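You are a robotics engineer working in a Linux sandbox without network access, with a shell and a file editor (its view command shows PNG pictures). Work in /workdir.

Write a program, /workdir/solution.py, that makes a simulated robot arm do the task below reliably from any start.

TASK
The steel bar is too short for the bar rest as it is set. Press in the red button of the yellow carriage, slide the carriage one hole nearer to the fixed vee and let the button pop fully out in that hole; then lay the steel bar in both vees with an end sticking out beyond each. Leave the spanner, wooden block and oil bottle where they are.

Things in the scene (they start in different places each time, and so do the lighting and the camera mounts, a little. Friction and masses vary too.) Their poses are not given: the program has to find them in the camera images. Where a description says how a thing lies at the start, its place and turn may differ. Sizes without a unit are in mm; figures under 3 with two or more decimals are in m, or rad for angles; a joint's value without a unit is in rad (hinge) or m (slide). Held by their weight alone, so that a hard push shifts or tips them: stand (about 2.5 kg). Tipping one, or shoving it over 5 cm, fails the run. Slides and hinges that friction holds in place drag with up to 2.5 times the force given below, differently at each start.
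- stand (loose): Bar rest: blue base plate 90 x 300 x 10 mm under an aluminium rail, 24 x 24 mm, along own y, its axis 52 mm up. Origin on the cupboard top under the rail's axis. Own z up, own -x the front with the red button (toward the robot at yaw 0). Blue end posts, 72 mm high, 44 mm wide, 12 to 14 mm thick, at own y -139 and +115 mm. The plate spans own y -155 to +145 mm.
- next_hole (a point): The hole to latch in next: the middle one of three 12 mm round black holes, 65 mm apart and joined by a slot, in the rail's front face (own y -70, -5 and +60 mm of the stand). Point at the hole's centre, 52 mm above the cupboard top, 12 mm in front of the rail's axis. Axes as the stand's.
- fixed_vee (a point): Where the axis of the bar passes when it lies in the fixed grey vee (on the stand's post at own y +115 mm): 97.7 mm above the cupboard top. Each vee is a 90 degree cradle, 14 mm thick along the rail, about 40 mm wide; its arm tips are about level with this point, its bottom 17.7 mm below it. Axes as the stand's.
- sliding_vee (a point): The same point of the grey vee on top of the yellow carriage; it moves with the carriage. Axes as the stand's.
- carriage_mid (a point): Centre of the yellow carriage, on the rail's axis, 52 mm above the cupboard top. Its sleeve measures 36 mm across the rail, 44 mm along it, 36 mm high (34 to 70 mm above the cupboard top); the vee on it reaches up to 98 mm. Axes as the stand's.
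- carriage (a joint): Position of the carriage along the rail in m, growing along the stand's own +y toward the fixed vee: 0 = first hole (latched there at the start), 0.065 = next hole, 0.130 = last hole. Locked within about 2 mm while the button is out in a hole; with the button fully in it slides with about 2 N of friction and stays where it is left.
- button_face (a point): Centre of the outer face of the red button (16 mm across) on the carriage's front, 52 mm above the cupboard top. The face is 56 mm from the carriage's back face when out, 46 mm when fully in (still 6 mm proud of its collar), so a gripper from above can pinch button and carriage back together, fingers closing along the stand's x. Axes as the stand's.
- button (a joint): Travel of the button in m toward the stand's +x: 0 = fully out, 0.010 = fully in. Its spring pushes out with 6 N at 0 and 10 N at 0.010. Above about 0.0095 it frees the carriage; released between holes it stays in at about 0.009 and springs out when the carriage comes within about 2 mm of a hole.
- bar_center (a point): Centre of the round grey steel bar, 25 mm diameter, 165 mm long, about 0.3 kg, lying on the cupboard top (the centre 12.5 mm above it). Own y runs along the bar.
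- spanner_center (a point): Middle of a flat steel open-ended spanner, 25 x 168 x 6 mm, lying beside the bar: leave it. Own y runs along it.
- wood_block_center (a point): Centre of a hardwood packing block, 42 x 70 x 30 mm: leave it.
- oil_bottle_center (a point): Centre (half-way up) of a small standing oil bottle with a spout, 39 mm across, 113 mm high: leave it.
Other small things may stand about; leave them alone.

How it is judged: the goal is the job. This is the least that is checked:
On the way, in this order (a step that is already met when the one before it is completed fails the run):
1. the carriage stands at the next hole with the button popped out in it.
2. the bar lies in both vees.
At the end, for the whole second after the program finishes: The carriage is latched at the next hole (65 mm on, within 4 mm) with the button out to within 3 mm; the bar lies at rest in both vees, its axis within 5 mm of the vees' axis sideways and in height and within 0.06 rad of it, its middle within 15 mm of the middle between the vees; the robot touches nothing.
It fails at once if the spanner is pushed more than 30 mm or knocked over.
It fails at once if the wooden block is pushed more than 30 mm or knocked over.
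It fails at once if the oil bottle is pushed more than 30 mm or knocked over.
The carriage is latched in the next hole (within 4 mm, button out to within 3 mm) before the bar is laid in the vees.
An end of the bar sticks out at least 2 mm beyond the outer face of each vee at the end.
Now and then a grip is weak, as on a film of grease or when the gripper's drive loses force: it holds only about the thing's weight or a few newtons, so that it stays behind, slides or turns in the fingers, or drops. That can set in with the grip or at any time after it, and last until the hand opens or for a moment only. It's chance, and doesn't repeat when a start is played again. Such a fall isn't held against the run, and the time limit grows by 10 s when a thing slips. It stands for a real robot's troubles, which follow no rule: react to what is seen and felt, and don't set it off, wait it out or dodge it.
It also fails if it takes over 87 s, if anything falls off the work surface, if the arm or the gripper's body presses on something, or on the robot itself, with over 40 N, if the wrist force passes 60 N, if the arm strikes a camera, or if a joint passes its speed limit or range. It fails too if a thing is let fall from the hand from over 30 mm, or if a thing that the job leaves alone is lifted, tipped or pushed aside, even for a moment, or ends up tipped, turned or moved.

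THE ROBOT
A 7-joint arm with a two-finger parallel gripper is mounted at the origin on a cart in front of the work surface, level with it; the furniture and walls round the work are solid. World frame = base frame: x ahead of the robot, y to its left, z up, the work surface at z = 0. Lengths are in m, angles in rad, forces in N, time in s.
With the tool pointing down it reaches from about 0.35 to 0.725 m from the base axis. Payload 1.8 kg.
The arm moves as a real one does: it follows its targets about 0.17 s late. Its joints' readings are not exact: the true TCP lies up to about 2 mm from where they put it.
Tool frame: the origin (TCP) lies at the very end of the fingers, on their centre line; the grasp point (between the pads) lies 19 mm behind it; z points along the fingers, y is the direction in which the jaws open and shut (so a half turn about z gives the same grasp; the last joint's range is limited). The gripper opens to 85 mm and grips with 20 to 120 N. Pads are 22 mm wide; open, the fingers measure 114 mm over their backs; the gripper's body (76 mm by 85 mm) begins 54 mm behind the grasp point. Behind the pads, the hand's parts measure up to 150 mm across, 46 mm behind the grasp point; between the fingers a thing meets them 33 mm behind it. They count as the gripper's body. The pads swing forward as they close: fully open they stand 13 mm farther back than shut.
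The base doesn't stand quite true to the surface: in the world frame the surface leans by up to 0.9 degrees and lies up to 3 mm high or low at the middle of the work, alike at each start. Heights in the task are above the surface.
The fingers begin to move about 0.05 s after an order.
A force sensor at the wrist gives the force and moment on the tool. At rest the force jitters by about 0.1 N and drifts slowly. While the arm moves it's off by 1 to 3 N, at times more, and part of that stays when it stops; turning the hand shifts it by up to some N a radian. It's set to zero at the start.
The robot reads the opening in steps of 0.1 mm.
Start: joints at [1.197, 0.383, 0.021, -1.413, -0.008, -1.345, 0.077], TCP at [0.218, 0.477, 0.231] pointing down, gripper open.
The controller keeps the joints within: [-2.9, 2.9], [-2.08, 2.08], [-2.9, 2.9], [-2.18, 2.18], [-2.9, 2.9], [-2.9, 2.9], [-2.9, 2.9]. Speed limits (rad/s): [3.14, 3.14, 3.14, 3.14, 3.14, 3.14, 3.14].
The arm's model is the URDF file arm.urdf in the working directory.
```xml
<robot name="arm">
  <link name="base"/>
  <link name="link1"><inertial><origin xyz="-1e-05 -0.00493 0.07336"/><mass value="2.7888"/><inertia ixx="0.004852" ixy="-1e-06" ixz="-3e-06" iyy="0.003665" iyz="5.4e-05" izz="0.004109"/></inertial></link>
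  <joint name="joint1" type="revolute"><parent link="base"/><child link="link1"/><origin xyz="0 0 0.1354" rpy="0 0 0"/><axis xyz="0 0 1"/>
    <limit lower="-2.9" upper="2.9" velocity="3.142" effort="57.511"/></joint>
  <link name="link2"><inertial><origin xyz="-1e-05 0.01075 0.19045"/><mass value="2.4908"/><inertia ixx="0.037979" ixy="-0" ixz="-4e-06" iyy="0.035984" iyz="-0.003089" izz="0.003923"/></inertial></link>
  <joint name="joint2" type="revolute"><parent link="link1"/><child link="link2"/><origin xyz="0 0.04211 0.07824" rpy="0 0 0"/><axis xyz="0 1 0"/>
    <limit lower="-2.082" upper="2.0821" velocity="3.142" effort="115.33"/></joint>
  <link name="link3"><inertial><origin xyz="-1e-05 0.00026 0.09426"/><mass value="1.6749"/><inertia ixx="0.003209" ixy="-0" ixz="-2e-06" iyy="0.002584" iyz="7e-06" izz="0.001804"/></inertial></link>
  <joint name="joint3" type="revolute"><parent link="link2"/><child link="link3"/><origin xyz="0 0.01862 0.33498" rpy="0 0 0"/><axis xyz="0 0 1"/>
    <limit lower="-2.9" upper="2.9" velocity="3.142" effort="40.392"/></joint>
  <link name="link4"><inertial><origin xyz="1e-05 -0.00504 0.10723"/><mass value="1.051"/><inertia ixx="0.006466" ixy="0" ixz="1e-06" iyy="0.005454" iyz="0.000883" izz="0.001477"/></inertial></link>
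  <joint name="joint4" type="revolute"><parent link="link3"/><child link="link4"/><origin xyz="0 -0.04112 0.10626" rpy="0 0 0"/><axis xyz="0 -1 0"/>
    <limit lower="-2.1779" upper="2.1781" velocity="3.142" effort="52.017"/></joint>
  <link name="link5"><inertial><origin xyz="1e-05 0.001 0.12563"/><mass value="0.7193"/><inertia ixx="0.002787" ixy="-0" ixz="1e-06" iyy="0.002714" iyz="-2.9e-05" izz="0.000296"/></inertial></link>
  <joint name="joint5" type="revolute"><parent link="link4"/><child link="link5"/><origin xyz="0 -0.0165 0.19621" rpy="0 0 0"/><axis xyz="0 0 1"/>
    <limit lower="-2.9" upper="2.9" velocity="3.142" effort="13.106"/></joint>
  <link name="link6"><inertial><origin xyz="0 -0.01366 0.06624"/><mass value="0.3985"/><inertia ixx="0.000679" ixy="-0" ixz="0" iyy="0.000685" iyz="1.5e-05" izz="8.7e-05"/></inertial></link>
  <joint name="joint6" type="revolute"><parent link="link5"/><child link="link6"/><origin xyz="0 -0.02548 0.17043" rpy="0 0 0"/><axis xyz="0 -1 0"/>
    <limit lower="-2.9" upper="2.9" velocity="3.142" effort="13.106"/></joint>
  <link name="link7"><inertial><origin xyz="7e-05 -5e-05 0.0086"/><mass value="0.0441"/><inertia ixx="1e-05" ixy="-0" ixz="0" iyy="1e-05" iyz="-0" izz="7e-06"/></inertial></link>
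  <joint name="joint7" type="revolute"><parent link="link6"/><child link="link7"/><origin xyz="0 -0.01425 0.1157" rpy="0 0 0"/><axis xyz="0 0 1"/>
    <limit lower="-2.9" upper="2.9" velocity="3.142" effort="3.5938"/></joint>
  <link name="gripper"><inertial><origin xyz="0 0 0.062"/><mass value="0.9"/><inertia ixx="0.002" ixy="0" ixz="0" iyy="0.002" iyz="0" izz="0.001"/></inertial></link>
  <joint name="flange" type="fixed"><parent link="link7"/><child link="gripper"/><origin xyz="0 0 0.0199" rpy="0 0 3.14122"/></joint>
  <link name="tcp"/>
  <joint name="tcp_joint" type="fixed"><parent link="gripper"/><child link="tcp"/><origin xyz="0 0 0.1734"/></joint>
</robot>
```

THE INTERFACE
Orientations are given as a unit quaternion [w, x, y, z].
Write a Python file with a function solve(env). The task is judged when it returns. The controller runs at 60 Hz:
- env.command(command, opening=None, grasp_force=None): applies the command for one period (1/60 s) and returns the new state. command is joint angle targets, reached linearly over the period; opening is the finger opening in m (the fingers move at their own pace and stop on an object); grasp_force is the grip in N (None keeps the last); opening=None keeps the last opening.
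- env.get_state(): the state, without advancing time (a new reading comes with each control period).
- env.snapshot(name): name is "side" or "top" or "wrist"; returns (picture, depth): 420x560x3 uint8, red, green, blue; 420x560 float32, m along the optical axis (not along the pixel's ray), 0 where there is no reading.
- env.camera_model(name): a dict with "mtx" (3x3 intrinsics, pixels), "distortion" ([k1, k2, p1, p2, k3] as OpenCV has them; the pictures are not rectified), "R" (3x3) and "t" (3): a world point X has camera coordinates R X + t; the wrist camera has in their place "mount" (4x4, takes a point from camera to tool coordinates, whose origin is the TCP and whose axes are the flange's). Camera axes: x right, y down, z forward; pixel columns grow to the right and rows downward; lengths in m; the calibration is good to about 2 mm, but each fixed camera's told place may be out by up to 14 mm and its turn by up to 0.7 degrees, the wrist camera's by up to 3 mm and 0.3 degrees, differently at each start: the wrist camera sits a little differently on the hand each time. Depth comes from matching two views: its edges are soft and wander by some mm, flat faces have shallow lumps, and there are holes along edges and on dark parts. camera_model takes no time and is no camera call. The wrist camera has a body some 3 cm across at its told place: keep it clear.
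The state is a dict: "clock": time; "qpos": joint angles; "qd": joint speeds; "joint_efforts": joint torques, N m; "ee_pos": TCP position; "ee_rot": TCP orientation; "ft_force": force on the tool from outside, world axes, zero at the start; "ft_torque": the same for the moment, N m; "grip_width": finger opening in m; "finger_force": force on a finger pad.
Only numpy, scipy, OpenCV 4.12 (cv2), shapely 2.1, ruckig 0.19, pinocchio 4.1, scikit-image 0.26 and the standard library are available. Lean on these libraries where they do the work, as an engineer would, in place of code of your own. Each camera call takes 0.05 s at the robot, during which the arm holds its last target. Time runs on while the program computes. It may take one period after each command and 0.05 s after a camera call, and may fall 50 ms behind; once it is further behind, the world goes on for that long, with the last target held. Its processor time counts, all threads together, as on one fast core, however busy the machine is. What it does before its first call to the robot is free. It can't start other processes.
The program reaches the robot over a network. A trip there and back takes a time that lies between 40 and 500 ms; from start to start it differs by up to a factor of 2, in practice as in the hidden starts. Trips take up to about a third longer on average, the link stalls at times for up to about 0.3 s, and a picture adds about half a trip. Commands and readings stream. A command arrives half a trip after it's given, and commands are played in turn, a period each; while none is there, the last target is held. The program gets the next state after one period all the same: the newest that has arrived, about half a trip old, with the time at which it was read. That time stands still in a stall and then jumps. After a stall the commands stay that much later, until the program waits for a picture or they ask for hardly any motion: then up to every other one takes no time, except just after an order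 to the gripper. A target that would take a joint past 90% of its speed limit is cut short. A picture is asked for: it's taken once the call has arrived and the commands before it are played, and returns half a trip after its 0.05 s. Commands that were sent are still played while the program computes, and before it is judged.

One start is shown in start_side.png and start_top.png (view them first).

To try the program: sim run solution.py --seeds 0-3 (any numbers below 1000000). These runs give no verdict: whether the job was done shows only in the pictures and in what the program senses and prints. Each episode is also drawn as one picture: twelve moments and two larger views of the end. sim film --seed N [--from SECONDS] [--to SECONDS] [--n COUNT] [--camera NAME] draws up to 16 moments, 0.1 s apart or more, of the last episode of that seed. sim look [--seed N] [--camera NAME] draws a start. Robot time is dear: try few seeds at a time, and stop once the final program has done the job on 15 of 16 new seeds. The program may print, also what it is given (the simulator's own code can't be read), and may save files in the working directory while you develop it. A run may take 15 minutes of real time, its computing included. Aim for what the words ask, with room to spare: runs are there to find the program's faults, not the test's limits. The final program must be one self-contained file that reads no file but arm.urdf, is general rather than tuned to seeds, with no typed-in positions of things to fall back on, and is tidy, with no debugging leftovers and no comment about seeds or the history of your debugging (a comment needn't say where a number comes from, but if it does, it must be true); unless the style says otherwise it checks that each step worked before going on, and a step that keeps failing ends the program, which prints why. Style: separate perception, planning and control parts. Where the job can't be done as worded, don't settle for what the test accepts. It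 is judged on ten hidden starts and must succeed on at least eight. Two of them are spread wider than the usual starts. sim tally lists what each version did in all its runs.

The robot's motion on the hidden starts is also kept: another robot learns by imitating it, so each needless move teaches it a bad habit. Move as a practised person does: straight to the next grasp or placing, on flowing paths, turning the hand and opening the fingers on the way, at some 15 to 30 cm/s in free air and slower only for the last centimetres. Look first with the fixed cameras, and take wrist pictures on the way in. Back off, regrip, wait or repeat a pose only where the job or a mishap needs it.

View /workdir/start_side.png

View /workdir/start_top.png

```bash
cd /workdir; ls -la; sim --help; sim run --help; sim look --help; sim film --help; nproc; python3 -V; pip list 2>/dev/null
```

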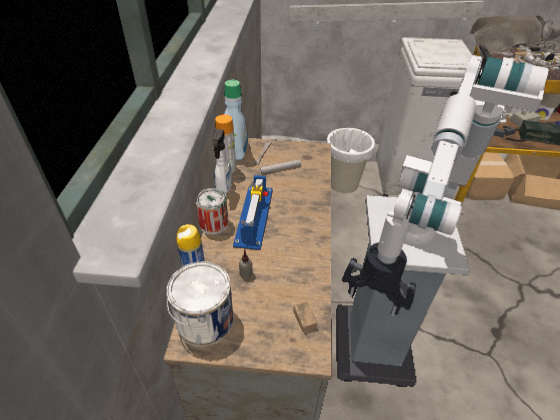

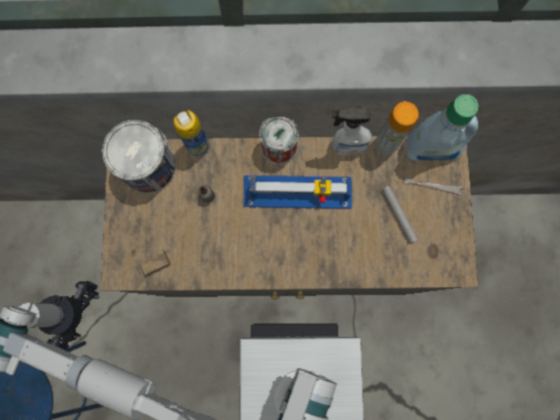

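```text
total 668
drwxr-xr-x  3 agent agent   4096 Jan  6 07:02 .
drwxr-xr-x 23 root  root    4096 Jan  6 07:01 ..
-rw-r--r--  1 agent agent   3451 Jan  1  1970 arm.urdf
drwxr-xr-x  2 agent agent   4096 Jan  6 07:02 pics
-rw-r--r--  1 agent agent 379167 Jan  1  1970 start_side.png
-rw-r--r--  1 agent agent 285707 Jan  1  1970 start_top.png
usage: sim [-h] {run,look,film,tally} ...

positional arguments:
  {run,look,film,tally}

options:
  -h, --help            show this help message and exit
usage: sim run [-h] [--seeds SEEDS] [--film] program

positional arguments:
  program

options:
  -h, --help     show this help message and exit
  --seeds SEEDS
  --film
usage: sim look [-h] [--seed SEED] [--camera CAMERA]

options:
  -h, --help       show this help message and exit
  --seed SEED
  --camera CAMERA
usage: sim film [-h] [--seed SEED] [--from START] [--to STOP] [--n N]
                [--camera CAMERA]

options:
  -h, --help       show this help message and exit
  --seed SEED
  --from START
  --to STOP
  --n N
  --camera CAMERA
4
Python 3.13.15
```

```bash
cd /workdir; ls pics; for s in 0 1 2; do sim look --seed $s; done; sim look --seed 0 --camera wrist; ls pics; sim tally; python3 -c "import cv2,pinocchio,matplotlib"
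```

```text
picture: /workdir/pics/look_1.png
picture: /workdir/pics/look_2.png
picture: /workdir/pics/look_3.png
picture: /workdir/pics/look_4.png
look_1.png
look_2.png
look_3.png
look_4.png
no runs yet
Traceback (most recent call last):
  File "<string>", line 1, in <module>
    import cv2,pinocchio,matplotlib
ModuleNotFoundError: No module named 'matplotlib'
```

View /workdir/pics/look_1.png

View /workdir/pics/look_2.png

View /workdir/pics/look_4.png

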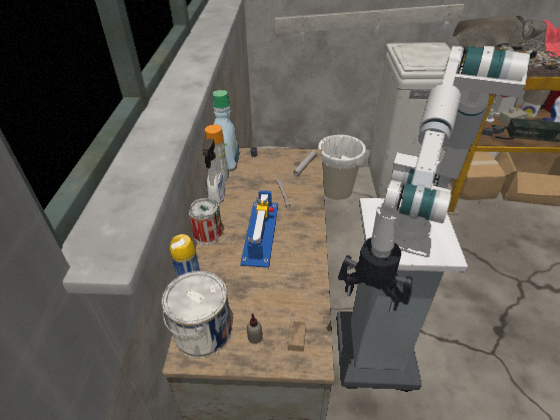

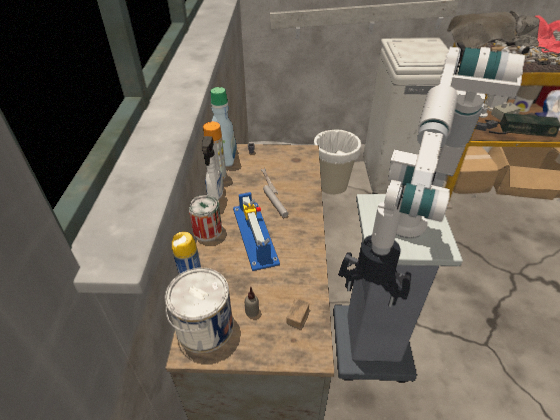

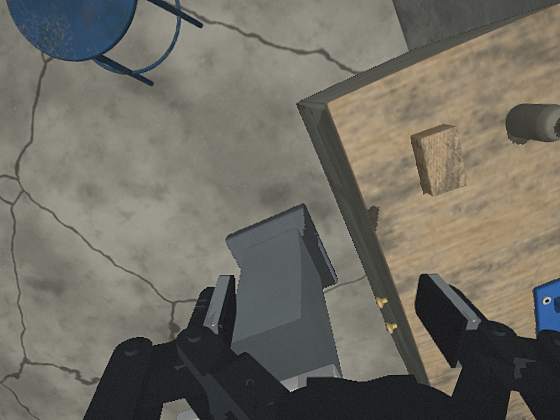

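```bash
cd /workdir; mkdir -p dev data; cat > dev/cap.py <<'E'
import numpy as np, pickle, time, os
def solve(env):
    d={}
    s=env.get_state(); print(s)
    for n in ("top","side","wrist"):
        d[n]=env.snapshot(n); d[n+"_m"]=env.camera_model(n); print(n, env.get_state()["clock"])
    d["s"]=s
    print({k:v for k,v in d.items() if k.endswith("_m")})
    pickle.dump(d,open("data/start_%d.pkl"%time.time_ns(),"wb"))
E
time sim run dev/cap.py --seeds 0-0; ls data pics
```

```text
seed 0: ran (1.78 s)
  peaks (forces smoothed over 0.04 s; joint_speed as a share of its limit): {'wrist_N': 0.76, 'joint_speed': 0.03}
  printed:
    {'clock': 0.0, 'qpos': array([ 1.19480656e+00,  3.89171262e-01,  2.56786554e-02, -1.41733199e+00,
           -4.12127952e-04, -1.34228557e+00,  7.57991780e-02]), 'qd': array([-0.01305339,  0.00423681, -0.01203284,  0.00347756,  0.09423415,
           -0.00357653,  0.00239966]), 'joint_efforts': array([ 1.64147475e-01, -1.76385539e+01, -7.87636369e-01,  7.27332986e+00,
           -3.75859252e-01, -1.67347683e-01,  5.92502560e-03]), 'ee_pos': array([0.21510438, 0.47829502, 0.22639825]), 'ee_rot': array([-0.0015927 ,  0.84100499,  0.54099563, -0.00563984]), 'ft_force': array([0., 0., 0.]), 'ft_torque': array([-0.00211202, -0.00136613, -0.00317681]), 'finger_force': 0.0, 'grip_width': 0.085408}
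    top 0.1167
    side 0.2667
    wrist 0.45
    {'top_m': {'mtx': array([[507.75918362,   0.        , 273.99604124],
           [  0.        , 507.75918362, 217.7934569 ],
           [  0.        ,   0.        ,   1.        ]]), 'distortion': array([-0.01566028,  0.        ,  0.        ,  0.        ,  0.        ]), 'R': array([[-0.00305494, -0.99998434, -0.00468921],
           [-0.98471519,  0.00382484, -0.17413028],
           [ 0.17414549,  0.00408558, -0.98471146]]), 't': array([0.06787686, 0.47268318, 1.31805405])}, 'side_m': {'mtx': array([[411.49052431,   0.        , 276.48121456],
           [  0.        , 411.49052431, 211.79764834],
           [  0.        ,   0.        ,   1.        ]]), 'distortion': array([0.01350323, 0.        , 0.        , 0.        , 0.        ]), 'R': array([[-0.99851452, -0.05156402, -0.01760439],
           [-0.02201235,  0.67731799, -0.735361  ],
           [ 0.04984194, -0.73388112, -0.67744689]]), 't': array([0.44241379, 0.03831295, 1.38531683])}, 'wrist_m': {'mtx': array([[319.23483539,   0.        , 275.82430986],
           [  0.        , 319.23483539, 209.82696003],
           [  0.        ,   0.        ,   1.        ]]), 'distortion': array([-0.07410149,  0.        ,  0.        ,  0.        ,  0.        ]), 'mount': array([[ 8.34991555e-04, -9.48374739e-01, -3.17150844e-01,
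             8.13231004e-02],
           [ 9.99999575e-01,  9.16001948e-04, -1.06327664e-04,
            -2.24995150e-02],
           [ 3.91349262e-04, -3.17150621e-01,  9.48375100e-01,
            -1.41599226e-01],
           [ 0.00000000e+00,  0.00000000e+00,  0.00000000e+00,
             1.00000000e+00]])}}
1 run
data:
start_1799218978823580919.pkl

pics:
look_1.png
look_2.png
look_3.png
look_4.png

real	0m5.461s
user	0m0.021s
sys	0m0.008s
```

```bash
cd /workdir; sed -i '/print(/d' dev/cap.py; sed -i 's/^    for n in ("top","side","wrist"):/    s=env.get_state()\n    for n in ("top","side","wrist"):\n        d[n]=env.snapshot(n); d[n+"_m"]=env.camera_model(n)/' dev/cap.py; cat dev/cap.py; time sim run dev/cap.py --seeds 1-15 | grep -v peaks; ls data pics
```

```text
import numpy as np, pickle, time, os
def solve(env):
    d={}
    s=env.get_state()
    for n in ("top","side","wrist"):
        d[n]=env.snapshot(n); d[n+"_m"]=env.camera_model(n)
    d["s"]=s
    pickle.dump(d,open("data/start_%d.pkl"%time.time_ns(),"wb"))
seed 1: ran (1.83 s)
seed 2: ran (1.88 s)
seed 3: ran (1.76 s)
seed 4: ran (1.78 s)
seed 5: ran (1.94 s)
seed 6: ran (1.97 s)
seed 7: ran (1.88 s)
seed 8: ran (1.87 s)
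seed 9: ran (1.72 s)
seed 10: ran (1.87 s)
seed 11: ran (1.99 s)
seed 12: ran (1.87 s)
seed 13: ran (2.02 s)
seed 14: ran (1.97 s)
seed 15: ran (2.02 s)
15 run
data:
start_1799218978823580919.pkl
start_1799218991166991387.pkl
start_1799218991943332326.pkl
start_1799218992999010860.pkl
start_1799218993773036234.pkl
start_1799219000400133618.pkl
start_1799219000862923314.pkl
start_1799219001706031287.pkl
start_1799219003396423833.pkl
start_1799219007465935964.pkl
start_1799219007863844324.pkl
start_1799219008257654522.pkl
start_1799219010926263554.pkl
start_1799219013388602014.pkl
start_1799219013986432865.pkl
start_1799219015028918530.pkl

pics:
look_1.png
look_2.png
look_3.png
look_4.png

real	0m31.592s
user	0m0.043s
sys	0m0.009s
```

```bash
cd /workdir; cat > dev/mont.py <<'E'
import pickle,glob,cv2,numpy as np
fs=sorted(glob.glob('data/start_*'))
ims=[]
for f in fs:
    d=pickle.load(open(f,'rb'))
    im=d['top'][0][80:310,80:500,::-1]
    ims.append(im)
    print(-d['top_m']['R'].T@d['top_m']['t'], -d['side_m']['R'].T@d['side_m']['t'], d['wrist_m']['mount'][:3,3])
cv2.imwrite('pics/m.png',np.vstack([np.hstack(ims[i*4:i*4+4]) for i in range(4)]))
d=pickle.load(open(fs[0],'rb'))
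def cloud(dep,m):
    v,u=np.mgrid[:420,:560]
    p=cv2.undistortPoints(np.c_[u.ravel(),v.ravel()].astype(float)[:,None],m['mtx'],m['distortion'])[:,0]
    P=np.c_[p,np.ones(len(p))]*dep.reshape(-1,1)
    return ((P-m['t'])@m['R']).reshape(420,560,3)
o=[]
for n in('top','side'):
    P=cloud(d[n][1],d[n+'_m'])
    h=cv2.applyColorMap(np.clip((P[...,2]+.02)/.12*255,0,255).astype('u1'),cv2.COLORMAP_TURBO); h[d[n][1]==0]=0
    sl=np.s_[100:310,90:490] if n=='top' else np.s_[130:340,60:460]
    o.append(np.hstack([cv2.resize(x[sl],None,fx=2,fy=2,interpolation=cv2.INTER_NEAREST) for x in (d[n][0][...,::-1],h)]))
cv2.imwrite('pics/d.png',np.vstack(o))
E
python3 dev/mont.py
```

View /workdir/pics/m.png

View /workdir/pics/d.png

```text
[0.2361325  0.06068284 1.38052967] [0.37355307 1.01352044 0.97444085] [ 0.0813231  -0.02249952 -0.14159923]
[0.21894366 0.04149552 1.40715654] [0.39837401 1.01742692 0.99546295] [ 0.08132289 -0.02250599 -0.14159743]
[0.22615963 0.05307988 1.36951319] [0.39103592 1.01752979 0.99886448] [ 0.08132335 -0.02250254 -0.14159836]
[0.23335175 0.04160883 1.40057711] [0.37273914 1.01855522 0.99322292] [ 0.08132385 -0.02250136 -0.14159865]
[0.23008167 0.05016779 1.3626477 ] [0.37967403 1.0160414  0.99948979] [ 0.08132318 -0.02250271 -0.14159832]
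[0.21074141 0.03193559 1.40126134] [0.37271274 1.01577824 1.00496726] [ 0.08132371 -0.02250207 -0.14159846]
[0.20658646 0.04870315 1.39468876] [0.39771891 1.00661156 0.98920378] [ 0.08132292 -0.02250403 -0.14159798]
[0.22548425 0.05778494 1.36832577] [0.37340659 0.99896662 0.97348699] [ 0.08132463 -0.02250474 -0.14159764]
[0.20528519 0.05134137 1.39439672] [0.39952603 1.01705291 0.99741726] [ 0.08132394 -0.02250625 -0.14159728]
[0.20922131 0.0483636  1.39705752] [0.39078406 0.99632588 0.9788252 ] [ 0.08131926 -0.02250461 -0.14159811]
[0.20346419 0.04721374 1.37038194] [0.3814738  1.00998191 0.98828819] [ 0.08132332 -0.02250798 -0.14159685]
[0.21971713 0.04016741 1.40134663] [0.387438   1.04062468 0.97994431] [ 0.08132218 -0.02250118 -0.14159883]
[0.20689829 0.04192594 1.39940023] [0.39331526 1.00653299 1.00073136] [ 0.08132358 -0.02250121 -0.14159871]
[0.23039076 0.03755446 1.38261708] [0.40046741 0.99574628 0.98663898] [ 0.08131977 -0.02250616 -0.14159764]
[0.20546839 0.05167468 1.37134893] [0.40522427 1.02805233 0.98028   ] [ 0.08132164 -0.02250148 -0.14159879]
[0.2147805  0.03225128 1.37244601] [0.40525697 1.00104717 0.99429493] [ 0.0813273  -0.02250164 -0.14159831]
```

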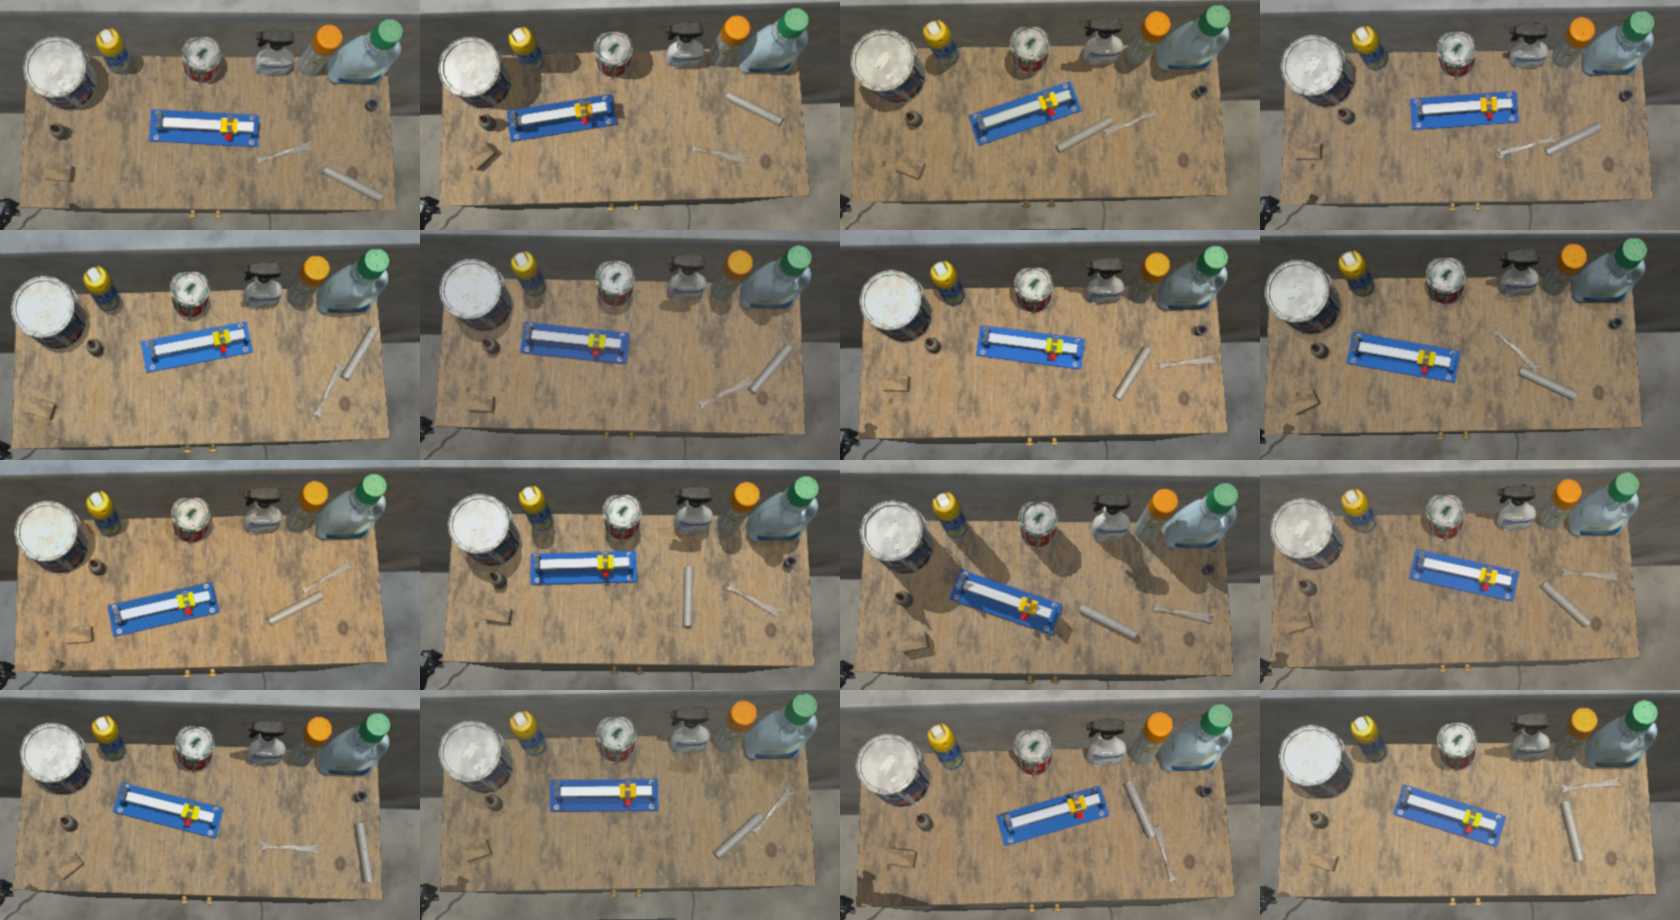

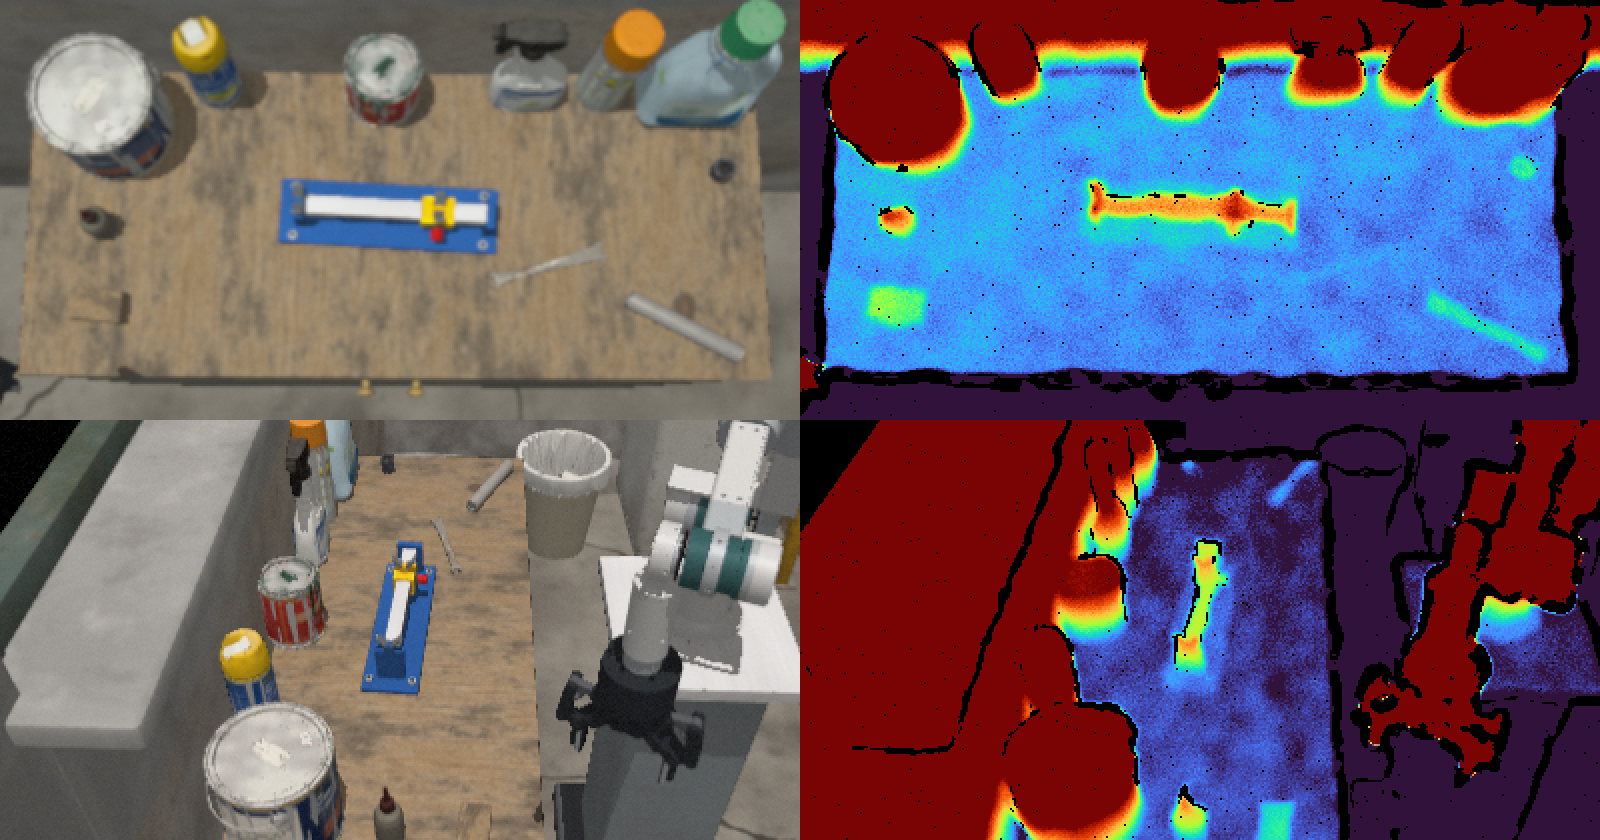

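```bash
cd /workdir; cat > dev/coarse.py <<'E'
import pickle,glob,cv2,numpy as np
fs=sorted(glob.glob('data/start_*'))
def cloud(dep,m):
    v,u=np.mgrid[:420,:560]
    p=cv2.undistortPoints(np.c_[u.ravel(),v.ravel()].astype(float)[:,None],m['mtx'],m['distortion'])[:,0]
    P=np.c_[p,np.ones(len(p))]*dep.reshape(-1,1)
    return ((P-m['t'])@m['R']).reshape(420,560,3)
for i,f in enumerate(fs):
    d=pickle.load(open(f,'rb'))
    im,dep=d['top'];P=cloud(dep,d['top_m']);hsv=cv2.cvtColor(im,cv2.COLOR_RGB2HSV)
    H,S,V=hsv.transpose(2,0,1)
    blue=(H>98)&(H<122)&(S>120)&(dep>0)&(P[...,2]<.09)&(P[...,2]>-.03)
    n,l,st,_=cv2.connectedComponentsWithStats(cv2.morphologyEx(blue.astype('u1'),cv2.MORPH_CLOSE,np.ones((5,5))))
    k=1+st[1:,4].argmax(); Q=P[(l==k)&blue]
    r=cv2.minAreaRect(Q[:,:2].astype('f4'))
    T=(dep>0)&(abs(P[...,2])<.025)&(P[...,0]>.3)
    print(i,np.round(r[0],3),np.round(r[1],3),round(r[2],1),np.median(hsv[(l==k)&blue],0),np.median(hsv[T],0),np.percentile(P[T],[1,50,99],axis=0).round(3).tolist())
    if i==0:
        hm=np.zeros((300,560))
        for nme in('top','side'):
            Q=cloud(d[nme][1],d[nme+'_m'])[d[nme][1]>0]
            a=((1.0-Q[:,0])/.0025).astype(int);b=((.7-Q[:,1])/.0025).astype(int);ok=(a>=0)&(a<300)&(b>=0)&(b<560)
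            np.maximum.at(hm,(a[ok],b[ok]),Q[ok,2])
        hm=cv2.dilate(hm,np.ones((2,2)))
        o=cv2.resize(cv2.applyColorMap(np.clip(hm/.5*255,0,255).astype('u1'),cv2.COLORMAP_TURBO),None,fx=2,fy=2)
        for x in np.arange(.3,1,.1): cv2.putText(o,'-%.1f'%x,(0,int((1-x)/.00125)+4),0,.5,(255,255,255))
        for y in np.arange(-.6,.7,.1): cv2.putText(o,'|%.1f'%y,(int((.7-y)/.00125),590),0,.5,(255,255,255))
        cv2.imwrite('pics/h.png',o)
        for y in np.arange(-.5,.55,.05): print(round(y,2),[round(hm[int((1-x)/.0025)-10:int((1-x)/.0025)+10,int((.7-y)/.0025)-10:int((.7-y)/.0025)+10].max(),2).item() for x in np.arange(.55,.9,.05)])
E
python3 dev/coarse.py
```

View /workdir/pics/h.png

```text
0 [0.507 0.039] [0.296 0.089] 86.9 [107. 181. 173.] [ 18.  75. 149.] [[0.303, -0.481, -0.012], [0.475, 0.013, 0.003], [0.728, 0.632, 0.022]]
-0.5 [0.0, 0.49, 0.49, 0.49, 0.53, 0.0, 0.0]
-0.45 [0.03, 0.51, 0.51, 0.52, 0.56, 0.55, 0.0]
-0.4 [0.03, 0.51, 0.52, 0.52, 0.6, 0.0, 0.0]
-0.35 [0.01, 0.51, 0.52, 0.52, 0.6, 0.6, 0.0]
-0.3 [0.01, 0.51, 0.51, 0.52, 0.55, 0.55, 0.0]
-0.25 [0.02, 0.51, 0.52, 0.52, 0.55, 0.55, 0.0]
-0.2 [0.01, 0.51, 0.52, 0.52, 0.55, 0.55, 0.0]
-0.15 [0.01, 0.52, 0.52, 0.52, 0.55, 0.55, 0.0]
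-0.1 [0.02, 0.52, 0.52, 0.52, 0.55, 0.55, 0.0]
-0.05 [0.06, 0.52, 0.52, 0.52, 0.55, 0.55, 0.0]
-0.0 [0.06, 0.52, 0.52, 0.52, 0.55, 0.55, 0.0]
0.05 [0.05, 0.52, 0.52, 0.52, 0.56, 0.56, 0.0]
0.1 [0.04, 0.52, 0.52, 0.52, 0.73, 0.56, 0.0]
0.15 [0.08, 0.52, 0.52, 0.52, 0.74, 0.73, 0.0]
0.2 [0.03, 0.52, 0.52, 0.52, 0.55, 0.55, 0.0]
0.25 [0.01, 0.52, 0.52, 0.52, 0.56, 0.56, 0.0]
0.3 [0.02, 0.52, 0.52, 0.52, 0.56, 0.56, 0.0]
0.35 [0.17, 0.52, 0.52, 0.52, 0.56, 0.55, 0.0]
0.4 [0.17, 0.52, 0.52, 0.52, 0.56, 0.56, 0.0]
0.45 [0.17, 0.52, 0.52, 0.52, 0.56, 0.56, 0.0]
0.5 [0.15, 0.52, 0.52, 0.52, 0.56, 0.56, 0.0]
1 [0.527 0.202] [0.088 0.296] 7.6 [108. 177. 148.] [ 18.  79. 158.] [[0.303, -0.555, -0.01], [0.468, -0.015, 0.012], [0.73, 0.633, 0.024]]
2 [0.505 0.083] [0.089 0.297] 17.9 [107. 176. 161.] [ 18.  87. 149.] [[0.303, -0.546, -0.021], [0.471, 0.023, -0.007], [0.711, 0.604, 0.021]]
3 [0.533 0.019] [0.089 0.296] 3.8 [108. 185. 179.] [ 17.  73. 148.] [[0.303, -0.567, -0.012], [0.473, 0.001, 0.004], [0.721, 0.584, 0.022]]
4 [0.534 0.038] [0.087 0.296] 9.3 [106. 187. 195.] [ 18.  79. 167.] [[0.303, -0.545, -0.023], [0.469, 0.024, -0.013], [0.712, 0.596, 0.021]]
5 [0.52  0.155] [0.295 0.089] 85.3 [109. 151. 147.] [ 17.  72. 145.] [[0.303, -0.559, -0.012], [0.472, -0.014, 0.002], [0.721, 0.615, 0.022]]
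6 [0.528 0.06 ] [0.296 0.088] 80.8 [107. 185. 194.] [ 17.  87. 168.] [[0.303, -0.559, -0.021], [0.474, 0.013, -0.01], [0.723, 0.64, 0.021]]
7 [0.485 0.168] [0.298 0.088] 79.4 [107. 187. 169.] [ 17.  76. 141.] [[0.303, -0.546, -0.017], [0.479, 0.002, -0.003], [0.725, 0.572, 0.022]]
8 [0.442 0.124] [0.087 0.296] 11.1 [106. 183. 169.] [ 17.  93. 173.] [[0.303, -0.585, -0.011], [0.485, -0.007, 0.005], [0.721, 0.604, 0.022]]
9 [0.563 0.163] [0.091 0.298] 2.4 [107. 183. 156.] [ 18.  79. 163.] [[0.304, -0.524, -0.016], [0.481, -0.002, -0.001], [0.737, 0.642, 0.022]]
10 [0.456 0.135] [0.295 0.089] 71.5 [108. 176. 121.] [ 17.  74. 143.] [[0.303, -0.55, -0.013], [0.473, -0.009, 0.001], [0.702, 0.636, 0.022]]
11 [0.521 0.007] [0.295 0.088] 76.6 [108. 163. 174.] [ 17.  79. 152.] [[0.303, -0.572, -0.017], [0.474, 0.023, -0.002], [0.719, 0.616, 0.021]]
12 [0.515 0.129] [0.296 0.088] 76.5 [107. 186. 177.] [ 18.  74. 157.] [[0.303, -0.553, -0.016], [0.475, 0.013, -0.001], [0.724, 0.644, 0.021]]
13 [0.548 0.096] [0.294 0.086] 89.4 [109. 155. 152.] [ 18.  72. 145.] [[0.304, -0.502, -0.012], [0.478, 0.007, 0.007], [0.733, 0.619, 0.023]]
14 [0.513 0.018] [0.089 0.296] 15.8 [107. 180. 168.] [ 17.  80. 154.] [[0.303, -0.554, -0.015], [0.472, 0.024, -0.001], [0.721, 0.62, 0.022]]
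15 [0.498 0.081] [0.295 0.086] 72.3 [109. 153. 181.] [ 18.  78. 173.] [[0.303, -0.519, -0.013], [0.474, 0.002, 0.001], [0.72, 0.625, 0.022]]
```

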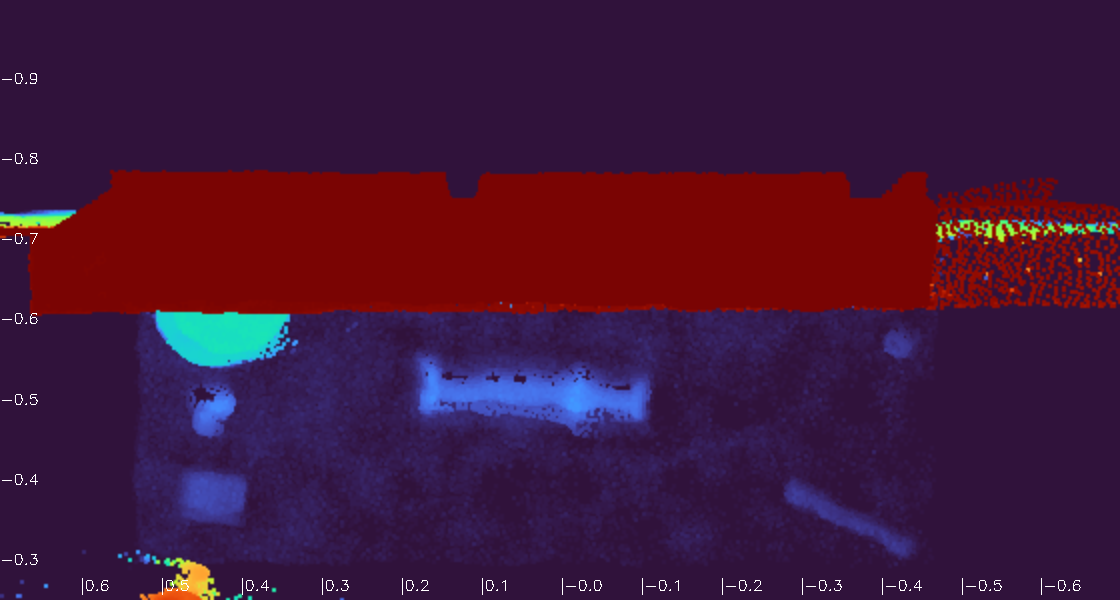

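```bash
cd /workdir; cat > dev/sec.py <<'E'
import pickle,glob,cv2,numpy as np,pinocchio as pin
fs=sorted(glob.glob('data/start_*'))
def cloud(dep,m):
    v,u=np.mgrid[:420,:560]
    p=cv2.undistortPoints(np.c_[u.ravel(),v.ravel()].astype(float)[:,None],m['mtx'],m['distortion'])[:,0]
    P=np.c_[p,np.ones(len(p))]*dep.reshape(-1,1)
    return ((P-m['t'])@m['R']).reshape(420,560,3)
d=pickle.load(open(fs[0],'rb'))
M=pin.buildModelFromUrdf('arm.urdf');D=M.createData();pin.framesForwardKinematics(M,D,d['s']['qpos'])
J=np.array([D.oMi[i].translation for i in range(1,8)]+[D.oMf[M.getFrameId('tcp')].translation]);print(J, d['s']['ee_pos'])
Q=np.vstack([cloud(d[n][1],d[n+'_m'])[d[n][1]>0] for n in('top','side')]);C=np.vstack([d[n][0][d[n][1]>0] for n in('top','side')])[:,::-1]
def plot(a,b,C,r,J=None):
    o=np.full((800,800,3),(90,0,60),'u1');u=((a-r[0])*1000).astype(int);v=((r[1]-b)*1000).astype(int);ok=(u>=0)&(u<799)&(v>=0)&(v<799)
    for i in(0,1):
        for j in(0,1):o[v[ok]+i,u[ok]+j]=C[ok]
    for k in range(8):
        cv2.putText(o,'|%.1f'%(r[0]+k*.1),(k*100,795),0,.4,(0,255,255));cv2.putText(o,'_%.1f'%(r[1]-k*.1),(0,k*100),0,.4,(0,255,255))
    if J is not None:
        for p in J: cv2.circle(o,(int((p[0]-r[0])*1000),int((r[1]-p[1])*1000)),4,(0,0,255),-1)
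    return o
k=(abs(Q[:,1])<.6)&(Q[:,0]>.33)
o1=plot(Q[k,0],Q[k,2],C[k],(.2,.7))
a=d['s']['qpos'][0];e=np.array([np.cos(a),np.sin(a),0]);t=np.array([-e[1],e[0],0])
k=(abs(Q@t)<.13)&(Q[:,2]>.1)
o2=plot(Q[k]@e,Q[k,2],C[k],(-.1,.8),np.c_[J@e,J[:,2]])
k&=Q[:,2]>.4
o3=plot(Q[k]@e,Q[k]@t,C[k],(-.1,.4),np.c_[J@e,J@t])
cv2.imwrite('pics/h.png',np.hstack([o1,o2,o3]))
for f in fs[:6]:
    d=pickle.load(open(f,'rb'))
    for n in('top','side'):
        Q=cloud(d[n][1],d[n+'_m'])[d[n][1]>0];k=(abs(Q[:,1])<.4)&(Q[:,0]>.5)&(Q[:,0]<.66)&(Q[:,2]>.4);print(n,np.percentile(Q[k],[.5,50,99],axis=0)[:,[0,2]].round(3).tolist())
E
python3 dev/sec.py
```

View /workdir/pics/h.png

```text
[[ 0.          0.          0.1354    ]
 [-0.03916839  0.01546251  0.21364   ]
 [-0.00981789  0.14051983  0.52357147]
 [ 0.04358001  0.1638354   0.62148517]
 [ 0.12446855  0.33737377  0.57552768]
 [ 0.20519312  0.48426746  0.53551014]
 [ 0.21727119  0.47895675  0.41968497]
 [ 0.21510438  0.47829502  0.22639825]] [0.21510438 0.47829502 0.22639825]
top [[0.616, 0.452], [0.637, 0.512], [0.66, 0.518]]
side [[0.611, 0.459], [0.633, 0.494], [0.66, 0.502]]
top [[0.619, 0.459], [0.637, 0.521], [0.66, 0.528]]
side [[0.627, 0.444], [0.642, 0.499], [0.66, 0.506]]
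top [[0.604, 0.445], [0.629, 0.501], [0.659, 0.51]]
side [[0.61, 0.47], [0.633, 0.506], [0.659, 0.51]]
top [[0.614, 0.452], [0.634, 0.513], [0.66, 0.518]]
side [[0.612, 0.472], [0.632, 0.519], [0.659, 0.526]]
top [[0.603, 0.44], [0.629, 0.495], [0.659, 0.501]]
side [[0.617, 0.419], [0.636, 0.496], [0.66, 0.501]]
top [[0.609, 0.45], [0.632, 0.513], [0.659, 0.517]]
side [[0.609, 0.457], [0.632, 0.512], [0.659, 0.517]]
```

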